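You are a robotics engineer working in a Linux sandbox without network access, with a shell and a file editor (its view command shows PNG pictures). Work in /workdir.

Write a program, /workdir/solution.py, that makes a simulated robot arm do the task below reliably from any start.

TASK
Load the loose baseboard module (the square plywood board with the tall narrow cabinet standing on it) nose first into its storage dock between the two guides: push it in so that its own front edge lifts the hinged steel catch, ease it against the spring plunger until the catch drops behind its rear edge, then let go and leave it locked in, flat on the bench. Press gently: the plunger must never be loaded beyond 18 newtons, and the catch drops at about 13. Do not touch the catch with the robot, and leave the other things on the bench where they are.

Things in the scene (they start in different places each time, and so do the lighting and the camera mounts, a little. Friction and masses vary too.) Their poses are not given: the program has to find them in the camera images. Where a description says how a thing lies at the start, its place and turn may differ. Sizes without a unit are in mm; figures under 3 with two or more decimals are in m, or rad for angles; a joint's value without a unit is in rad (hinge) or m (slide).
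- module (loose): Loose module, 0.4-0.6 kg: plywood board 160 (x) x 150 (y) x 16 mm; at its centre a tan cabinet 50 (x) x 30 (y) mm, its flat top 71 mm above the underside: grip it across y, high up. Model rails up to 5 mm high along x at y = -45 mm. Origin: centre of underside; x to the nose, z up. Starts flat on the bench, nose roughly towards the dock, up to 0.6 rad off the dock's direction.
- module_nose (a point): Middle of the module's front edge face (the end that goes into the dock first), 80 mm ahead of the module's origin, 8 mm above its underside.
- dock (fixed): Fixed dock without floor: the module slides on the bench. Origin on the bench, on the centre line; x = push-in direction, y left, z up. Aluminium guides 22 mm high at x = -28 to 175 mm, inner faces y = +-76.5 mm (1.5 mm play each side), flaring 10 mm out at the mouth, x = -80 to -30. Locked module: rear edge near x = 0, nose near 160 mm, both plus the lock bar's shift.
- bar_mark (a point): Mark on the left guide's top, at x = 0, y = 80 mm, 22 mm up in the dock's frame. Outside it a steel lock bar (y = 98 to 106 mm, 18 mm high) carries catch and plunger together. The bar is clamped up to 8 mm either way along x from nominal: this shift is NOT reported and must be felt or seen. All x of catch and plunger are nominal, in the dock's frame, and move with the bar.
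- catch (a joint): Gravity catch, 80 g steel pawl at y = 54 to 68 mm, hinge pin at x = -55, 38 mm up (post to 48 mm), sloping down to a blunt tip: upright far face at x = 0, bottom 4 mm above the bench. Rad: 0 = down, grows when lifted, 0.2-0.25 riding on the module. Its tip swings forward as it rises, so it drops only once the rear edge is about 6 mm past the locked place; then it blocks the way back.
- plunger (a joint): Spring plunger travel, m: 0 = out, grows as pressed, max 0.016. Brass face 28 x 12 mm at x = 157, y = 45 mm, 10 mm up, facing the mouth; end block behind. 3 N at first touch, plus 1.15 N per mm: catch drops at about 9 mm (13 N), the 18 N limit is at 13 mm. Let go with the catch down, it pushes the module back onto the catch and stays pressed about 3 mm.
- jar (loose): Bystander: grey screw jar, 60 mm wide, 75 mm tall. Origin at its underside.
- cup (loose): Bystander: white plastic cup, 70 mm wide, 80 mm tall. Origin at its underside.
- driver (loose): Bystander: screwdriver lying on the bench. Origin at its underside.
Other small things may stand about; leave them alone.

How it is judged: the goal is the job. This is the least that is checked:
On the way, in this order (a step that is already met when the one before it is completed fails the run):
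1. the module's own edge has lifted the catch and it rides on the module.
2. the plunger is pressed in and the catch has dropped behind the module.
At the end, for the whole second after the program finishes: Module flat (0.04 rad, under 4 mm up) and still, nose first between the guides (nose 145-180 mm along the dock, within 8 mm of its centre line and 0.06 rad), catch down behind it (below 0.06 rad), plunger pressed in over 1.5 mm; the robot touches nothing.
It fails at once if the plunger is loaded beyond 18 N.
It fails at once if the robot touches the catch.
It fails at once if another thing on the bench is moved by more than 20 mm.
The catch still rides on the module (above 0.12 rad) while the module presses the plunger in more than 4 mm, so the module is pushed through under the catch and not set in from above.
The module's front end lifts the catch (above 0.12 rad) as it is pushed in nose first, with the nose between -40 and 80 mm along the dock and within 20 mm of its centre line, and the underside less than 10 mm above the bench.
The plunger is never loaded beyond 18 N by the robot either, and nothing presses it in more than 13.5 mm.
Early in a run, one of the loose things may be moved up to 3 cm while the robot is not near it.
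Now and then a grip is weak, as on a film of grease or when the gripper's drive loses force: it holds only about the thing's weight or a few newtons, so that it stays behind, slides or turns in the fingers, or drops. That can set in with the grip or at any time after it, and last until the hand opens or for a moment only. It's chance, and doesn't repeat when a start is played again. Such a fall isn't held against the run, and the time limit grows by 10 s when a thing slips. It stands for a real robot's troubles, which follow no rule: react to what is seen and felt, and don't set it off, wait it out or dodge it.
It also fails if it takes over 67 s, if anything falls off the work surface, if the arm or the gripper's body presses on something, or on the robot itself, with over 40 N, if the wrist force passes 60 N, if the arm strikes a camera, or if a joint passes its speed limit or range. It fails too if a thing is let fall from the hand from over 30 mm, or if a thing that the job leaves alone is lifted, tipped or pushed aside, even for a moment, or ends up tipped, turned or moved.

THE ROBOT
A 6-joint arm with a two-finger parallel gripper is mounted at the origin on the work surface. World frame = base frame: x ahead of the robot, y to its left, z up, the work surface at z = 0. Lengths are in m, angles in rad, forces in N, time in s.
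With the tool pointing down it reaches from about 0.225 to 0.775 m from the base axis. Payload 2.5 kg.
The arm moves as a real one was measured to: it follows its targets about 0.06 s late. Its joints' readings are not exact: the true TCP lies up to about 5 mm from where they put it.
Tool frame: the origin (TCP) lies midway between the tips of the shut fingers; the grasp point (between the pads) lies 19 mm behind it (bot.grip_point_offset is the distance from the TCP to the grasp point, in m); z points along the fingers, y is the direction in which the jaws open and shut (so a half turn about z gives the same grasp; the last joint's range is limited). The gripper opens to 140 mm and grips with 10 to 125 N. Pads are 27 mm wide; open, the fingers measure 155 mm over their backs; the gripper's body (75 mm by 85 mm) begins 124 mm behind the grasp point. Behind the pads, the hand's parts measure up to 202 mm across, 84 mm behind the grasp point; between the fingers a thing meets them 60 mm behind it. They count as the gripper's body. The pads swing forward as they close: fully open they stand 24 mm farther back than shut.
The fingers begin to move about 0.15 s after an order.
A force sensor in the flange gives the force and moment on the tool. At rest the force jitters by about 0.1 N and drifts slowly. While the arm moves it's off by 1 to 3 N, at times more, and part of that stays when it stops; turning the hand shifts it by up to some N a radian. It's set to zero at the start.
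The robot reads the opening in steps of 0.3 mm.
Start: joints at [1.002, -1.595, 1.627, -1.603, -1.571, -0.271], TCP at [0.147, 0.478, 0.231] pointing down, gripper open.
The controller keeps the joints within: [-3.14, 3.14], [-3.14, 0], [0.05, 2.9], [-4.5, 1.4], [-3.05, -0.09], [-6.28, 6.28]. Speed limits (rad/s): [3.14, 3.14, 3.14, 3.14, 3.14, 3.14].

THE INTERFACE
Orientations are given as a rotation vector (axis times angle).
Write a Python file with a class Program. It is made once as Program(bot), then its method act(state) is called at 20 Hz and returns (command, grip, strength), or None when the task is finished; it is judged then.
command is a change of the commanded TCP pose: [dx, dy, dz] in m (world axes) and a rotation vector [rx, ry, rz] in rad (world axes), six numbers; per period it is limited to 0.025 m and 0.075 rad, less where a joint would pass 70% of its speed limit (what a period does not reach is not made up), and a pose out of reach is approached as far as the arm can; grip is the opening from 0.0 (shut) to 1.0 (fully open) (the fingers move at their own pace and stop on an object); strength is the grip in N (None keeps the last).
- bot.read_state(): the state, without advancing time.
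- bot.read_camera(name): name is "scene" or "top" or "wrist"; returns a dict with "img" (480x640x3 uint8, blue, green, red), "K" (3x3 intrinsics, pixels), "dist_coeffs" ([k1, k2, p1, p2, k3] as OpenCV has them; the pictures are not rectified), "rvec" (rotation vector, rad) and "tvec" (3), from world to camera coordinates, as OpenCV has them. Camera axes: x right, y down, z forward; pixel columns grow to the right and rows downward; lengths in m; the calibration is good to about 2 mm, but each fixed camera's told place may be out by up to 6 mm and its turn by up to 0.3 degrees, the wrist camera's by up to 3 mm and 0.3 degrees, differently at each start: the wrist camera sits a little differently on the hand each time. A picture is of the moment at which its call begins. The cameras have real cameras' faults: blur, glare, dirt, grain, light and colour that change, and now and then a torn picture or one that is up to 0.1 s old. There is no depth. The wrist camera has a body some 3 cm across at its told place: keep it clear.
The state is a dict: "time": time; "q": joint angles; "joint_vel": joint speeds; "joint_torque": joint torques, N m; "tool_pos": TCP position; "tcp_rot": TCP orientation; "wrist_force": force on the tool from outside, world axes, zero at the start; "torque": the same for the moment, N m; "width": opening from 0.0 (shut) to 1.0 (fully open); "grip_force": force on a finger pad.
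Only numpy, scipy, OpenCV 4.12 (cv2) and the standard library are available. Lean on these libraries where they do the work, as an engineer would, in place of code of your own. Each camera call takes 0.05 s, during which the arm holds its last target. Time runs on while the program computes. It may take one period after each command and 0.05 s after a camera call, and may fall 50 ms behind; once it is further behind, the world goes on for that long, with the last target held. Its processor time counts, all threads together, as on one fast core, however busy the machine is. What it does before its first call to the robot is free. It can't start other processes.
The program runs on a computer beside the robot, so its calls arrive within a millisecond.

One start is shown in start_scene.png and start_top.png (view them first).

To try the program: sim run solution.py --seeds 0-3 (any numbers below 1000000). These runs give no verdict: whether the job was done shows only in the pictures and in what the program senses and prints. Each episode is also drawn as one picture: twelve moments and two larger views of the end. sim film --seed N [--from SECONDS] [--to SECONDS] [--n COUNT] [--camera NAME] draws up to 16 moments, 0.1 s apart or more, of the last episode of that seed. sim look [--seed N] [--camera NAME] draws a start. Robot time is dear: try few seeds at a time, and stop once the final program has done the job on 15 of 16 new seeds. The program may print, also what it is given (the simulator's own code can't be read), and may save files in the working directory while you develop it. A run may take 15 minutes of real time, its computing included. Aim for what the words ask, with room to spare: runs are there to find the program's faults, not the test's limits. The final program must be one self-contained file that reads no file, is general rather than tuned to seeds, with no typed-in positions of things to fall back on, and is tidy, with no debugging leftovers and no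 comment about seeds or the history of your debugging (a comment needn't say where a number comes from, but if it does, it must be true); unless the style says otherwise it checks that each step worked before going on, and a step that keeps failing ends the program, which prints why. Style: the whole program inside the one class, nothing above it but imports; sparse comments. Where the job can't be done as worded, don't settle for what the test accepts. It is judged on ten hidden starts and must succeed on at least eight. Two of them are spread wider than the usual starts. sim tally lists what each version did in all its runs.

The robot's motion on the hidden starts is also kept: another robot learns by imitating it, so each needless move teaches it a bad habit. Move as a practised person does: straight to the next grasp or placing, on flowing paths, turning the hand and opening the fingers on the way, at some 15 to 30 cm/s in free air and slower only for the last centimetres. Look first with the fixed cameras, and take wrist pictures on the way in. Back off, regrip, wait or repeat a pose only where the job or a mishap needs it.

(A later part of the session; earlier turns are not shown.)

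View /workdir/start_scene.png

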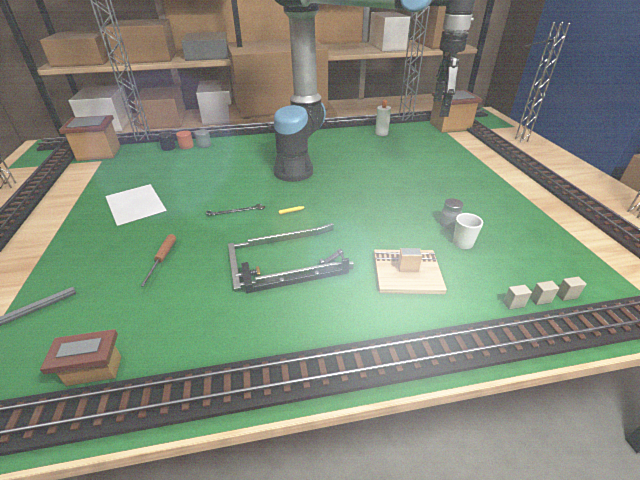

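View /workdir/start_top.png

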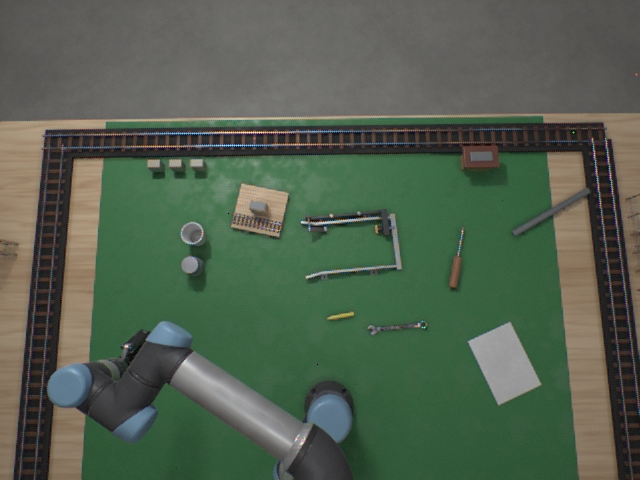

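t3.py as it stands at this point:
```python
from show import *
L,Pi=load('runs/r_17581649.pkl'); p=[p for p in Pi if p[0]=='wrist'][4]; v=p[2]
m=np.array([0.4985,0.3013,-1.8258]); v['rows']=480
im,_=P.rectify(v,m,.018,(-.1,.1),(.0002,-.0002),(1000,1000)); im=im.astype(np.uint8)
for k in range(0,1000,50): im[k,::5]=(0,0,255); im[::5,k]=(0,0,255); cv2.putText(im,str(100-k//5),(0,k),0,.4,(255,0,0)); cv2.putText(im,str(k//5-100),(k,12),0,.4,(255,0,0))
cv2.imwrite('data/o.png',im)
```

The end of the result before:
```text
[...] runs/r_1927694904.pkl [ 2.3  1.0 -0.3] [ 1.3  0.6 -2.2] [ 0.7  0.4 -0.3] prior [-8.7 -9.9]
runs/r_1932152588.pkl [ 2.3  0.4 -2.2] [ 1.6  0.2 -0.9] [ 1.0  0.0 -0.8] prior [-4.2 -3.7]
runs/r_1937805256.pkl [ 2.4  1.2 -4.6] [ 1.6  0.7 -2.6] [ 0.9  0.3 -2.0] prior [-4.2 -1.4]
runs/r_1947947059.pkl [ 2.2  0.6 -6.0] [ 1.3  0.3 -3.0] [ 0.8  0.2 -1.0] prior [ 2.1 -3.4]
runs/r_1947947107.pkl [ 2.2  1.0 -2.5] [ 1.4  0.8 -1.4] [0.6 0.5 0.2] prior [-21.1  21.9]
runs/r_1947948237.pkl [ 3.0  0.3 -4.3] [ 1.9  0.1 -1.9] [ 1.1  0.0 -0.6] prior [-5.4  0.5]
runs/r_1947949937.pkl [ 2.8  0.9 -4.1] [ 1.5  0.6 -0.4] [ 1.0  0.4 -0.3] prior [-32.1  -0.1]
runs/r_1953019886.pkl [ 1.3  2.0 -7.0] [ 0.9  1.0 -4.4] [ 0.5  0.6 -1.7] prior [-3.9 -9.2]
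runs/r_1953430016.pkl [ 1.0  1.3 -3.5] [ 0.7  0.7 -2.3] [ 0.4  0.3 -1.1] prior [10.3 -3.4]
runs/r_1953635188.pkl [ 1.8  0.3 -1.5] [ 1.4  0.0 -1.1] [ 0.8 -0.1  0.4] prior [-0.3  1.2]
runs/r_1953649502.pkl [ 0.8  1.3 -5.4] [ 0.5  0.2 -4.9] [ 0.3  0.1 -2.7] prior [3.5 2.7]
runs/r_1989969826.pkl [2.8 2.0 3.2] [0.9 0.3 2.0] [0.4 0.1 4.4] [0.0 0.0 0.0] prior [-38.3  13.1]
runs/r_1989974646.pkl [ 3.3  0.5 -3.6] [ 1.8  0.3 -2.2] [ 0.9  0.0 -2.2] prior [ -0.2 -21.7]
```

```bash
cd /workdir; sim run solution.py --seeds 2009 | grep -v drawn; sim run solution.py --seeds 3000-3007 | tee fin3.txt | grep -v "drawn\|printed"; sim run solution.py --seeds 3008-3015 | tee fin4.txt | grep -v "drawn\|printed"; python3 - <<'E'
import re,cv2,numpy as np
fs=re.findall(r'seed (\d+) drawn, picture: (\S+)',open('fin3.txt').read()+open('fin4.txt').read()); t=[]
for s,f in fs:
    im=cv2.imread(f); a=np.hstack([im[690:1090,140:500],cv2.resize(im[0:225,130:300],(302,400)),cv2.resize(im[450:675,1030:1200],(302,400))])
    a=cv2.resize(a,None,fx=.68,fy=.68,interpolation=cv2.INTER_AREA); cv2.putText(a,s,(70,20),0,.7,(0,0,255),2); t.append(a)
while len(t)%3: t.append(t[0]*0)
cv2.imwrite('data/o.png',np.vstack([np.hstack(t[k:k+3]) for k in range(0,len(t),3)]))
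E
```

View /workdir/data/o.png

```text
seed 2009: ran (16.71 s, 0.06 s of it while the program computed)
  peaks (forces smoothed over 0.04 s; joint_speed as a share of its limit): {'wrist_N': 16.03, 'joint_speed': 0.25}
  printed:
    Gripping again: the module slips in the fingers
    The module is locked in its dock.
1 run
seed 3000: ran (13.24 s, 0.09 s of it while the program computed)
  peaks (forces smoothed over 0.04 s; joint_speed as a share of its limit): {'wrist_N': 16.56, 'joint_speed': 0.22}
    The module is locked in its dock.
seed 3001: ran (12.87 s, 0.07 s of it while the program computed)
  peaks (forces smoothed over 0.04 s; joint_speed as a share of its limit): {'wrist_N': 16.13, 'joint_speed': 0.29}
    Gripping again: the plunger will not go in: 13 N after 1.9 mm
    Stopped: the plunger will not go in: 9 N after 1.1 mm (after 2 grasps)
seed 3002: ran (12.78 s, 0.08 s of it while the program computed)
  peaks (forces smoothed over 0.04 s; joint_speed as a share of its limit): {'wrist_N': 16.6, 'joint_speed': 0.2}
    The module is locked in its dock.
seed 3003: ran (13.87 s, 0.07 s of it while the program computed)
  peaks (forces smoothed over 0.04 s; joint_speed as a share of its limit): {'wrist_N': 14.98, 'joint_speed': 0.23}
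    Gripping again: the plunger will not go in: 13 N after 0.3 mm
    Stopped: the plunger will not go in: 10 N after 0.8 mm (after 2 grasps)
seed 3004: ran (12.6 s)
  peaks (forces smoothed over 0.04 s; joint_speed as a share of its limit): {'wrist_N': 16.93, 'joint_speed': 0.25}
    The module is locked in its dock.
seed 3005: ran (13.45 s)
  peaks (forces smoothed over 0.04 s; joint_speed as a share of its limit): {'wrist_N': 16.35, 'joint_speed': 0.4}
    The module is locked in its dock.
seed 3006: ran (14.22 s, 0.07 s of it while the program computed)
  peaks (forces smoothed over 0.04 s; joint_speed as a share of its limit): {'wrist_N': 15.78, 'joint_speed': 0.24}
    Gripping again: the plunger will not go in: 13 N after 1.4 mm
    Stopped: the plunger will not go in: 12 N after 1.1 mm (after 2 grasps)
seed 3007: ran (13.82 s, 0.07 s of it while the program computed)
  peaks (forces smoothed over 0.04 s; joint_speed as a share of its limit): {'wrist_N': 16.71, 'joint_speed': 0.23}
    Gripping again: the module slips in the fingers
    The module is locked in its dock.
8 run
seed 3008: ran (13.42 s, 0.07 s of it while the program computed)
  peaks (forces smoothed over 0.04 s; joint_speed as a share of its limit): {'wrist_N': 14.82, 'joint_speed': 0.27}
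    Gripping again: the plunger will not go in: 13 N after 1.1 mm
    Stopped: the plunger will not go in: 10 N after 1.1 mm (after 2 grasps)
seed 3009: ran (12.9 s, 0.05 s of it while the program computed)
  peaks (forces smoothed over 0.04 s; joint_speed as a share of its limit): {'wrist_N': 16.13, 'joint_speed': 0.25}
    The module is locked in its dock.
seed 3010: ran (12.97 s, 0.07 s of it while the program computed)
  peaks (forces smoothed over 0.04 s; joint_speed as a share of its limit): {'wrist_N': 16.37, 'joint_speed': 0.2}
    The module is locked in its dock.
seed 3011: ran (12.8 s)
  peaks (forces smoothed over 0.04 s; joint_speed as a share of its limit): {'wrist_N': 15.91, 'joint_speed': 0.24}
    The module is locked in its dock.
seed 3012: ran (13.95 s)
  peaks (forces smoothed over 0.04 s; joint_speed as a share of its limit): {'wrist_N': 15.88, 'joint_speed': 0.29}
    Gripping again: the module slips in the fingers
    The module is locked in its dock.
seed 3013: ran (12.75 s, 0.05 s of it while the program computed)
  peaks (forces smoothed over 0.04 s; joint_speed as a share of its limit): {'wrist_N': 16.58, 'joint_speed': 0.25}
    The module is locked in its dock.
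seed 3014: ran (13.09 s, 0.09 s of it while the program computed)
  peaks (forces smoothed over 0.04 s; joint_speed as a share of its limit): {'wrist_N': 16.6, 'joint_speed': 0.27}
    The module is locked in its dock.
seed 3015: ran (12.94 s, 0.09 s of it while the program computed)
  peaks (forces smoothed over 0.04 s; joint_speed as a share of its limit): {'wrist_N': 16.21, 'joint_speed': 0.22}
    The module is locked in its dock.
8 run
```

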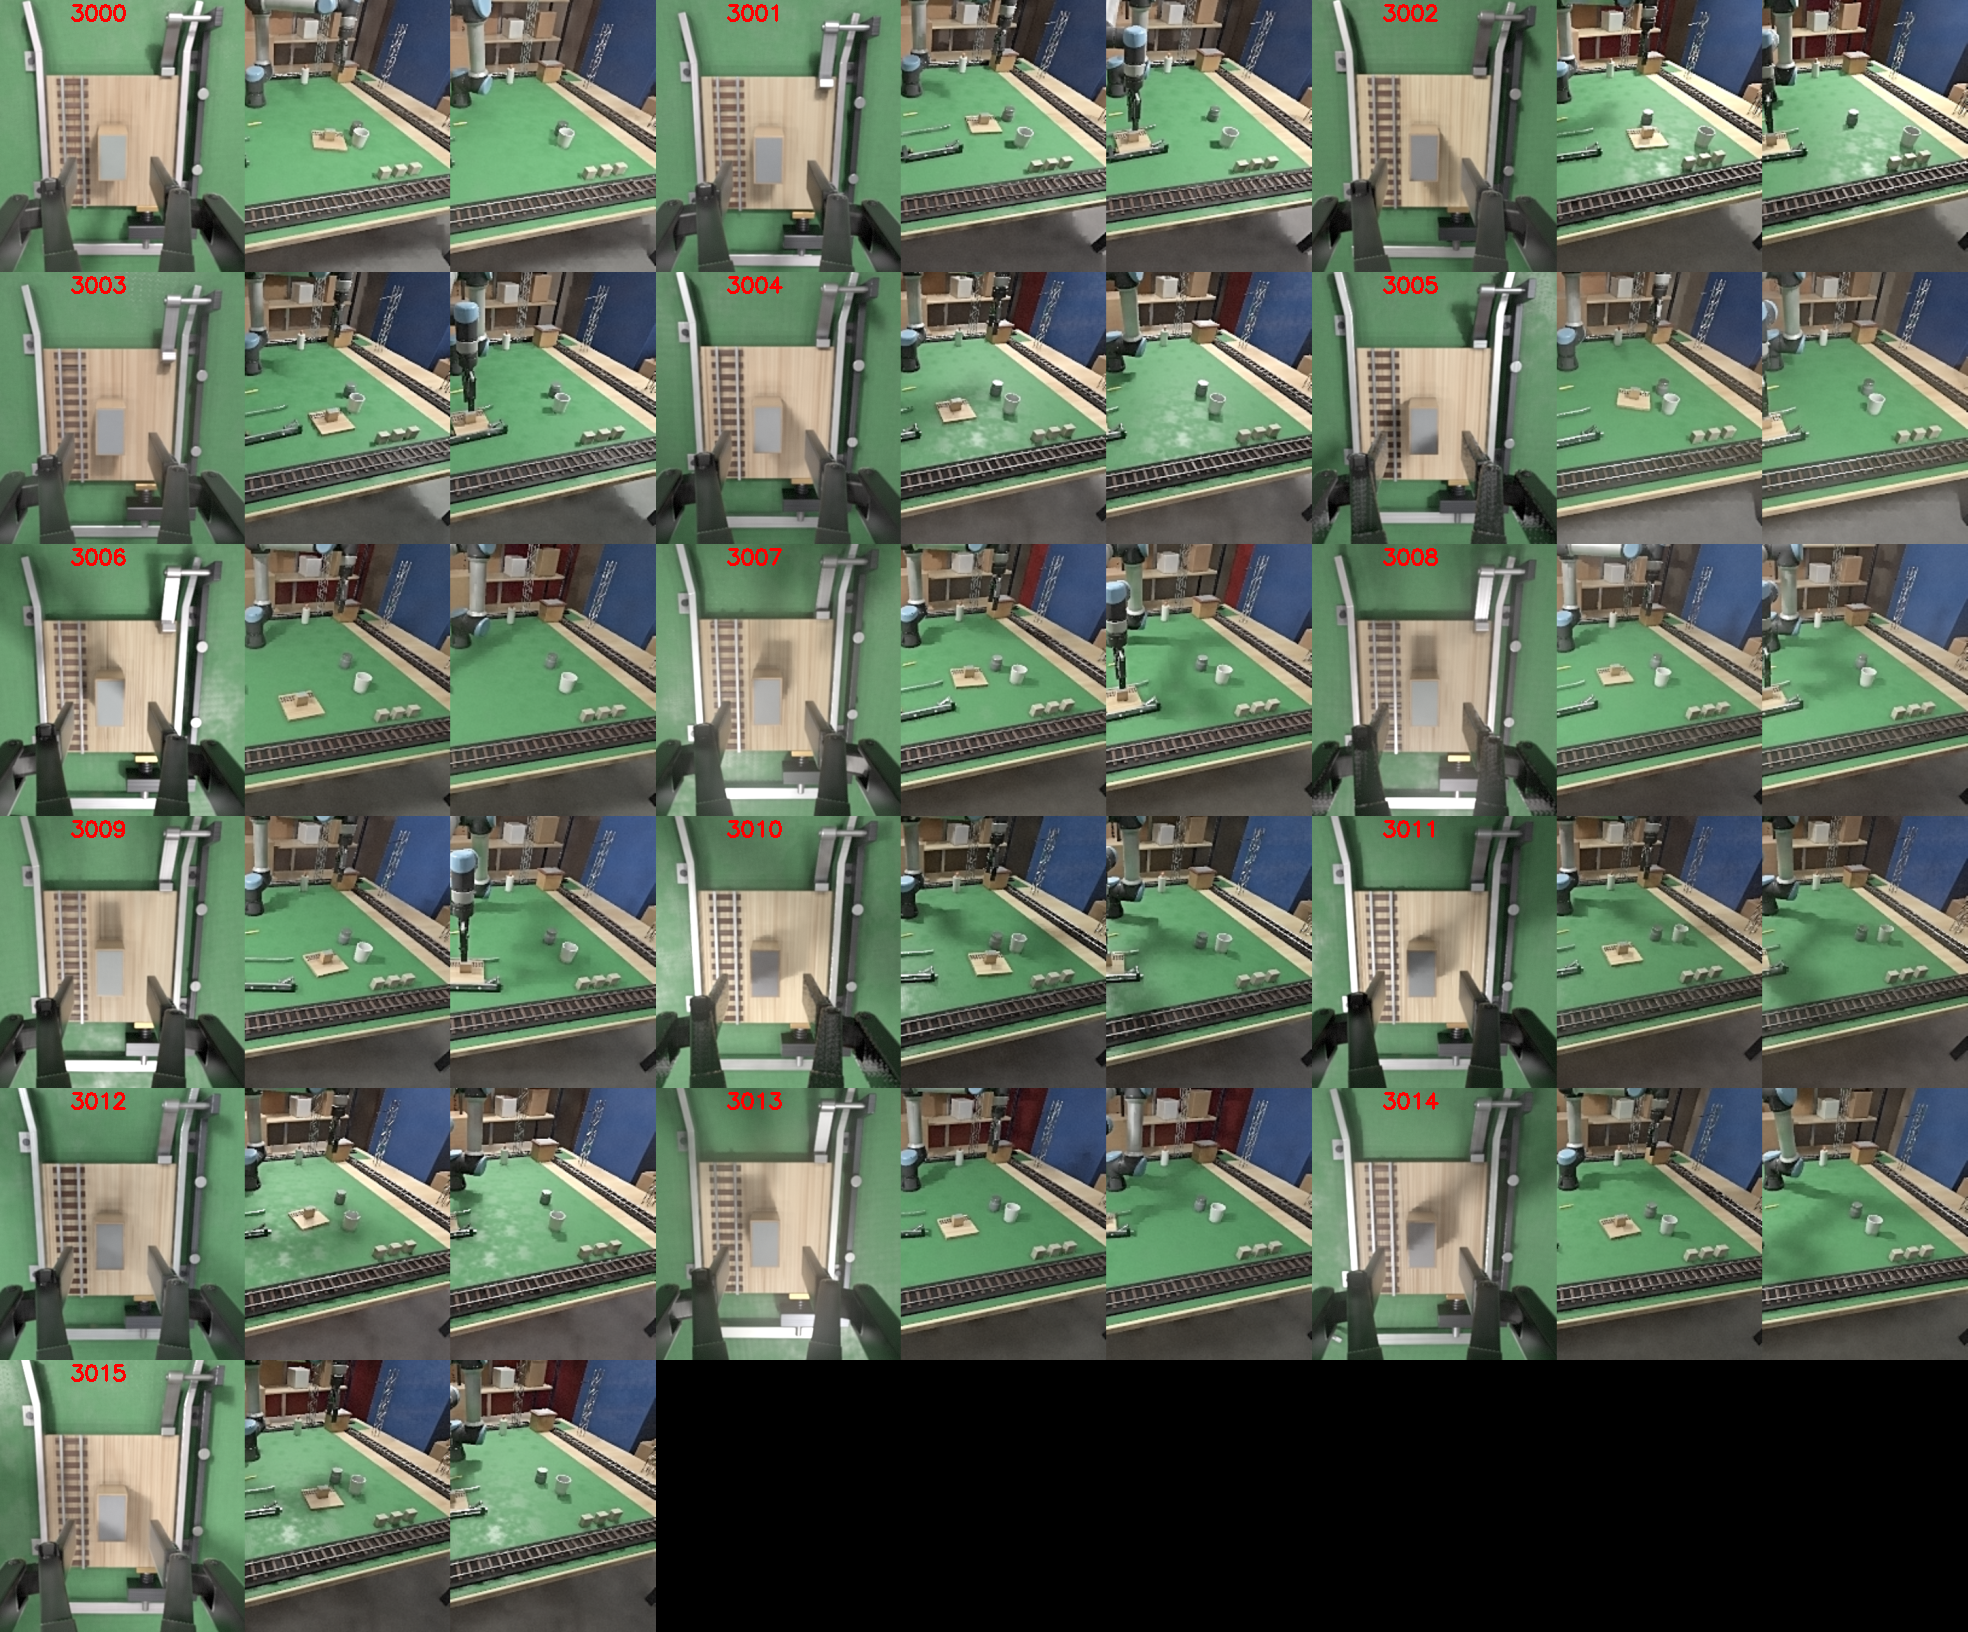

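```bash
cd /workdir && sim tally; python3 -m py_compile solution.py && echo compiled; head -20 solution.py; echo ----; cat t8.py; echo ----; ls runs | tail -20; echo ----; cat fin4.txt | head -80
```

```text
versions 1-6: 21 runs
version 7, dev.py: 4 runs, on seeds 4-7; peak wrist force 32 N, highest fall 0 mm, largest shift of a thing to be left alone 0 mm
version 8, dev.py: 3 runs, on seeds 0,5,7; peak wrist force 23 N, highest fall 0 mm, largest shift of a thing to be left alone 0 mm
version 9, probe3.py: 2 runs, on seeds 5,7; peak wrist force 2 N, highest fall 0 mm, largest shift of a thing to be left alone 0 mm
version 10, dev.py: 5 runs, on seeds 1,8-11; peak wrist force 22 N, highest fall 0 mm, largest shift of a thing to be left alone 0 mm
version 11, dev.py: 1 runs, on seeds 11; peak wrist force 17 N, highest fall 0 mm, largest shift of a thing to be left alone 0 mm
version 12, devA.py: 1 runs, on seeds 4; peak wrist force 17 N, highest fall 1 mm, largest shift of a thing to be left alone 0 mm
version 13, devB.py: 1 runs, on seeds 7; peak wrist force 17 N, highest fall 0 mm, largest shift of a thing to be left alone 0 mm
version 14, dev.py: 8 runs, on seeds 100-107; peak wrist force 17 N, highest fall 0 mm, largest shift of a thing to be left alone 0 mm
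version 15, devC.py: 1 runs, on seeds 6; peak wrist force 4 N, highest fall 0 mm, largest shift of a thing to be left alone 0 mm
version 16, solution.py: 16 runs, on seeds 2000-2015; peak wrist force 19 N, highest fall 0 mm, largest shift of a thing to be left alone 0 mm
version 17, dev.py: 2 runs, on seeds 2005,2009; peak wrist force 17 N, highest fall 0 mm, largest shift of a thing to be left alone 0 mm
version 18, solution.py as it stands: 17 runs, on seeds 2009,3000-3015; peak wrist force 17 N, highest fall 0 mm, largest shift of a thing to be left alone 0 mm
compiled
from itertools import product

import cv2
import numpy as np
from scipy.interpolate import BPoly
from scipy.ndimage import gaussian_filter1d, map_coordinates
from scipy.optimize import least_squares
from scipy.spatial.transform import Rotation


class Program:
    """Loads the module into its dock. Poses on the bench are (x, y, yaw); the hand's is (x, y, yaw, z)."""

    BOARD = (-0.08, -0.075, 0.08, 0.075)
    DOCK = [(-0.08, -0.093, -0.05, -0.083), (-0.05, -0.086, 0.215, -0.076), (-0.08, 0.083, -0.05, 0.095),
            (-0.05, 0.076, 0.215, 0.086), (-0.06, 0.086, 0.2, 0.106), (-0.06, 0.054, 0.0, 0.068),
            (0.215, -0.093, 0.231, 0.093), (0.185, 0.02, 0.204, 0.106), (0.157, 0.031, 0.185, 0.059)]
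    GRASP_Z = 0.036
    LIFT = 0.005
    OPEN = 0.45
----
from t4 import *
def shift(P,v,d):
    im,_=P.rectify(v,d,.024,(-.0,.097),(.0005,.001),(280,10)); pr=im.mean((0,2))
    from scipy.ndimage import gaussian_filter1d as g
    pr=g(pr,6); sc=pr[10:80]+pr[190:260]; return (sc.argmax()+10)*.5-20
if __name__=='__main__':
  for i,f in enumerate(sorted(glob.glob('data/p_*.pkl'))):
    b.d=pickle.load(open(f,'rb')); P.survey(); print(i,P.dock,shift(P,P.look('top'),P.dock))
----
r_1876958117.pkl
r_1876958119.pkl
r_1907241758.pkl
r_1907241763.pkl
r_1907241773.pkl
r_1907241884.pkl
r_1911334239.pkl
r_1927694904.pkl
r_1932152588.pkl
r_1937805256.pkl
r_1947947059.pkl
r_1947947107.pkl
r_1947948237.pkl
r_1947949937.pkl
r_1953019886.pkl
r_1953430016.pkl
r_1953635188.pkl
r_1953649502.pkl
r_1989969826.pkl
r_1989974646.pkl
----
seed 3008: ran (13.42 s, 0.07 s of it while the program computed)
  peaks (forces smoothed over 0.04 s; joint_speed as a share of its limit): {'wrist_N': 14.82, 'joint_speed': 0.27}
  printed:
    Gripping again: the plunger will not go in: 13 N after 1.1 mm
    Stopped: the plunger will not go in: 10 N after 1.1 mm (after 2 grasps)
seed 3009: ran (12.9 s, 0.05 s of it while the program computed)
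  peaks (forces smoothed over 0.04 s; joint_speed as a share of its limit): {'wrist_N': 16.13, 'joint_speed': 0.25}
  printed:
    The module is locked in its dock.
seed 3010: ran (12.97 s, 0.07 s of it while the program computed)
  peaks (forces smoothed over 0.04 s; joint_speed as a share of its limit): {'wrist_N': 16.37, 'joint_speed': 0.2}
  printed:
    The module is locked in its dock.
seed 3011: ran (12.8 s)
  peaks (forces smoothed over 0.04 s; joint_speed as a share of its limit): {'wrist_N': 15.91, 'joint_speed': 0.24}
  printed:
    The module is locked in its dock.
seed 3012: ran (13.95 s)
  peaks (forces smoothed over 0.04 s; joint_speed as a share of its limit): {'wrist_N': 15.88, 'joint_speed': 0.29}
  printed:
    Gripping again: the module slips in the fingers
    The module is locked in its dock.
seed 3013: ran (12.75 s, 0.05 s of it while the program computed)
  peaks (forces smoothed over 0.04 s; joint_speed as a share of its limit): {'wrist_N': 16.58, 'joint_speed': 0.25}
  printed:
    The module is locked in its dock.
seed 3014: ran (13.09 s, 0.09 s of it while the program computed)
  peaks (forces smoothed over 0.04 s; joint_speed as a share of its limit): {'wrist_N': 16.6, 'joint_speed': 0.27}
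  printed:
    The module is locked in its dock.
seed 3015: ran (12.94 s, 0.09 s of it while the program computed)
  peaks (forces smoothed over 0.04 s; joint_speed as a share of its limit): {'wrist_N': 16.21, 'joint_speed': 0.22}
  printed:
    The module is locked in its dock.
seed 3008 drawn, picture: /workdir/pics/film_82_3008.png
seed 3009 drawn, picture: /workdir/pics/film_82_3009.png
seed 3010 drawn, picture: /workdir/pics/film_82_3010.png
seed 3011 drawn, picture: /workdir/pics/film_82_3011.png
seed 3012 drawn, picture: /workdir/pics/film_82_3012.png
seed 3013 drawn, picture: /workdir/pics/film_82_3013.png
seed 3014 drawn, picture: /workdir/pics/film_82_3014.png
seed 3015 drawn, picture: /workdir/pics/film_82_3015.png
8 run
```

```bash
cd /workdir && sed -n 20,110p solution.py; cat t4.py | head -30
```

```text
    OPEN = 0.45
    STRENGTH = 120
    WEIGHT = 5.0
    LEVER = 0.375  # from the force sensor down to the module's nose
    SPRING = 1150  # N/m
    CREEP = 0.022
    ENTRY = -0.175  # module's origin along the dock, lined up before the mouth
    NEAR = 0.062  # the same, just short of the plunger whatever the bar's shift
    CELL = 0.004  # the obstacle map's grid, laid out in the dock's frame
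    FLOOR = (-0.7, -0.45)
    FLOOR_SIZE = (190, 225)

    class Mishap(Exception):
        """A step did not work and is worth another try."""

    class Stop(Exception):
        """The job cannot go on."""

    def __init__(self, bot):
        cv2.setNumThreads(1)
        self.bot = bot
        self.grip = self.OPEN
        self.forces = []
        self.floor = None
        self.press_limit = 0.0112
        self.stalls = 0
        self.touch = None  # the module's place along the dock where it meets the plunger
        self.job = self.run()

    def act(self, state):
        self.state = state
        self.forces.append(state["wrist_force"])
        try:
            return next(self.job, None)
        except self.Stop as reason:
            print("Stopped:", reason)
            return None

    # The job

    def run(self):
        self.target = self.hand(self.state)
        self.survey()
        yield from self.approach()
        for grasps in range(1, 9):
            try:
                yield from self.grasp()
                yield from self.deliver()
                yield from self.press()
                trouble = "the catch does not hold the module"
            except self.Mishap as mishap:
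                trouble = mishap
            seen = yield from self.let_go()
            if seen and self.locked():
                yield from self.rise()
                print("The module is locked in its dock.")
                return
            if grasps == 8 or self.stalls == 2:
                yield from self.rise()
                raise self.Stop(f"{trouble} (after {grasps} grasps)")
            print("Gripping again:", trouble)
            yield from self.reach_again(seen)

    def survey(self):
        """Finds dock and module from above, in two pictures that agree."""
        last = None
        for _ in range(12):
            top = self.look("top")
            dock = self.find_dock(top, last and last[0])
            module = None if dock is None else self.find_loose_module(top, dock)
            found = None if module is None else np.array([dock, module])
            if found is not None and last and (np.abs(found - last) < (0.003, 0.003, 0.02)).all():
                self.dock, self.module = (found + last) / 2
                scenes = [self.look("scene") for _ in range(2)]
                self.first = {"top": top, "scene": scenes, "dock": self.dock, "module": self.module}
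                return
            last = None if found is None else list(found)
        raise self.Stop("dock and module cannot both be made out")

    def grasp_pose(self):
        return np.r_[self.module[:2], self.target[2] + self.wrap(self.module[2] + np.pi - self.target[2]), self.GRASP_Z]

    def approach(self):
        """Comes down over the cabinet, correcting from wrist pictures on the way."""
        goal = self.grasp_pose()
        up = np.array([0, 0, 0, min(0.17, self.target[3] - goal[3])])
        over = np.r_[0.55 * self.target[:3] + 0.45 * goal[:3], self.target[3]]
        path = self.curve(self.target, over, goal + up, goal + up / 2, goal)
        ticks = self.timed(path, np.interp(path[:, 3], (0.04, 0.09, 0.16), (0.08, 0.14, 0.28)))
        shift, index, pace = np.zeros(4), 0.0, 1.0
        marks, sightings, looks, since, sure = [0.17, 0.135, 0.11], 0, 0, 3, False
from show import *
import glob,time
np.set_printoptions(precision=4)
class B:
    def read_camera(s,n): return dict(s.d[n])
    def read_state(s): return s.d['st']
P.bot=b=B(); ims=[]
def drawplan(floor,route):
    im=cv2.cvtColor(cv2.resize(np.uint8(np.clip(floor*3000,0,120)+100*(floor>0)),None,fx=2,fy=2),8)
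    for p in route[::12]:
        cv2.polylines(im,[np.int32((P.place(p,P.corners(P.BOARD))-P.FLOOR)/P.CELL*2)],True,(0,0,255) if p[3]<.01 else (255,0,0))
    return im[::-1]
if __name__=='__main__':
  for i,f in enumerate(sorted(glob.glob('data/p_*.pkl'))):
    b.d=pickle.load(open(f,'rb')); t=time.time(); P.survey(); t1=time.time()
    sc=P.look('scene'); P.map_floor([(P.look('top'),P.dock),(sc,P.dock+(P.first['in scene']-P.module)*(1,1,0))]); t2=time.time(); r=P.plan()
    print(i,P.dock,P.relative(P.dock,P.module),t1-t,t2-t1,time.time()-t2); ims.append(drawplan(P.floor,r))
  sheet(ims,4)
```

```bash
cd /workdir && cat solution.py > probe9.py && cat >> probe9.py <<'E'


Base = Program
class Program(Base):
    def act(self, state):
        self.state = state
        self.survey()
        im, _ = self.rectify(self.first["top"], self.dock, .024, (-.0, .097), (.0005, .001), (280, 10))
        pr = gaussian_filter1d(im.mean((0, 2)), 6)
        sc = pr[10:80] + pr[190:260]
        print("shift mm", (sc.argmax() + 10) * .5 - 20)
        return None
E
sim run probe9.py --seeds 3000-3015 2>&1 | grep -E "^seed .*ran|shift|rror" | paste - - | sed 's/ (.*)//'
```

```text
seed 3000: ran	    shift mm -4.5
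seed 3001: ran	    shift mm -6.5
seed 3002: ran	    shift mm -3.5
seed 3003: ran	    shift mm -6.0
seed 3004: ran	    shift mm -3.0
seed 3005: ran	    shift mm 5.5
seed 3006: ran	    shift mm -5.5
seed 3007: ran	    shift mm -1.5
seed 3008: ran	    shift mm -5.5
seed 3009: ran	    shift mm -0.5
seed 3010: ran	    shift mm 1.0
seed 3011: ran	    shift mm -0.5
seed 3012: ran	    shift mm 3.5
seed 3013: ran	    shift mm 4.0
seed 3014: ran	    shift mm -3.5
seed 3015: ran	    shift mm 2.0
```

```bash
cd /workdir && grep -h -A4 -E "^seed 20[0-9][0-9]: " *.txt | grep -B1 -A3 -E "wrist_N': (1[789]|2)" | head -30; ls *.txt; wc -l solution.py
```

```text
seed 2001: ran (12.71 s, 0.06 s of it while the program computed)
  peaks (forces smoothed over 0.04 s; joint_speed as a share of its limit): {'wrist_N': 17.58, 'joint_speed': 0.28}
  printed:
    The module is locked in its dock.
seed 2002: ran (13.17 s, 0.07 s of it while the program computed)
--
seed 2005: ran (13.95 s, 0.05 s of it while the program computed)
  peaks (forces smoothed over 0.04 s; joint_speed as a share of its limit): {'wrist_N': 18.77, 'joint_speed': 0.36}
  printed:
    Gripping again: the plunger will not go in: 12 N after 1.9 mm
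    Stopped: the plunger will not go in: 15 N after 3.2 mm (after 2 grasps)
--
seed 2007: ran (13.1 s, 0.05 s of it while the program computed)
  peaks (forces smoothed over 0.04 s; joint_speed as a share of its limit): {'wrist_N': 17.77, 'joint_speed': 0.27}
  printed:
    The module is locked in its dock.
seed 2000 drawn, picture: /workdir/pics/film_55_2000.png
--
seed 2015: ran (13.14 s, 0.09 s of it while the program computed)
  peaks (forces smoothed over 0.04 s; joint_speed as a share of its limit): {'wrist_N': 17.74, 'joint_speed': 0.26}
  printed:
    The module is locked in its dock.
seed 2008 drawn, picture: /workdir/pics/film_63_2008.png
--
seed 2005: ran (16.35 s)
  peaks (forces smoothed over 0.04 s; joint_speed as a share of its limit): {'wrist_N': 17.14, 'joint_speed': 0.36}
  printed:
    LOG runs/r_1989974646.pkl
    nudge [15.9384 17.6343] 0.77
fin1.txt
fin2.txt
fin3.txt
fin4.txt
log1.txt
log2.txt
wrap.txt
623 solution.py
```

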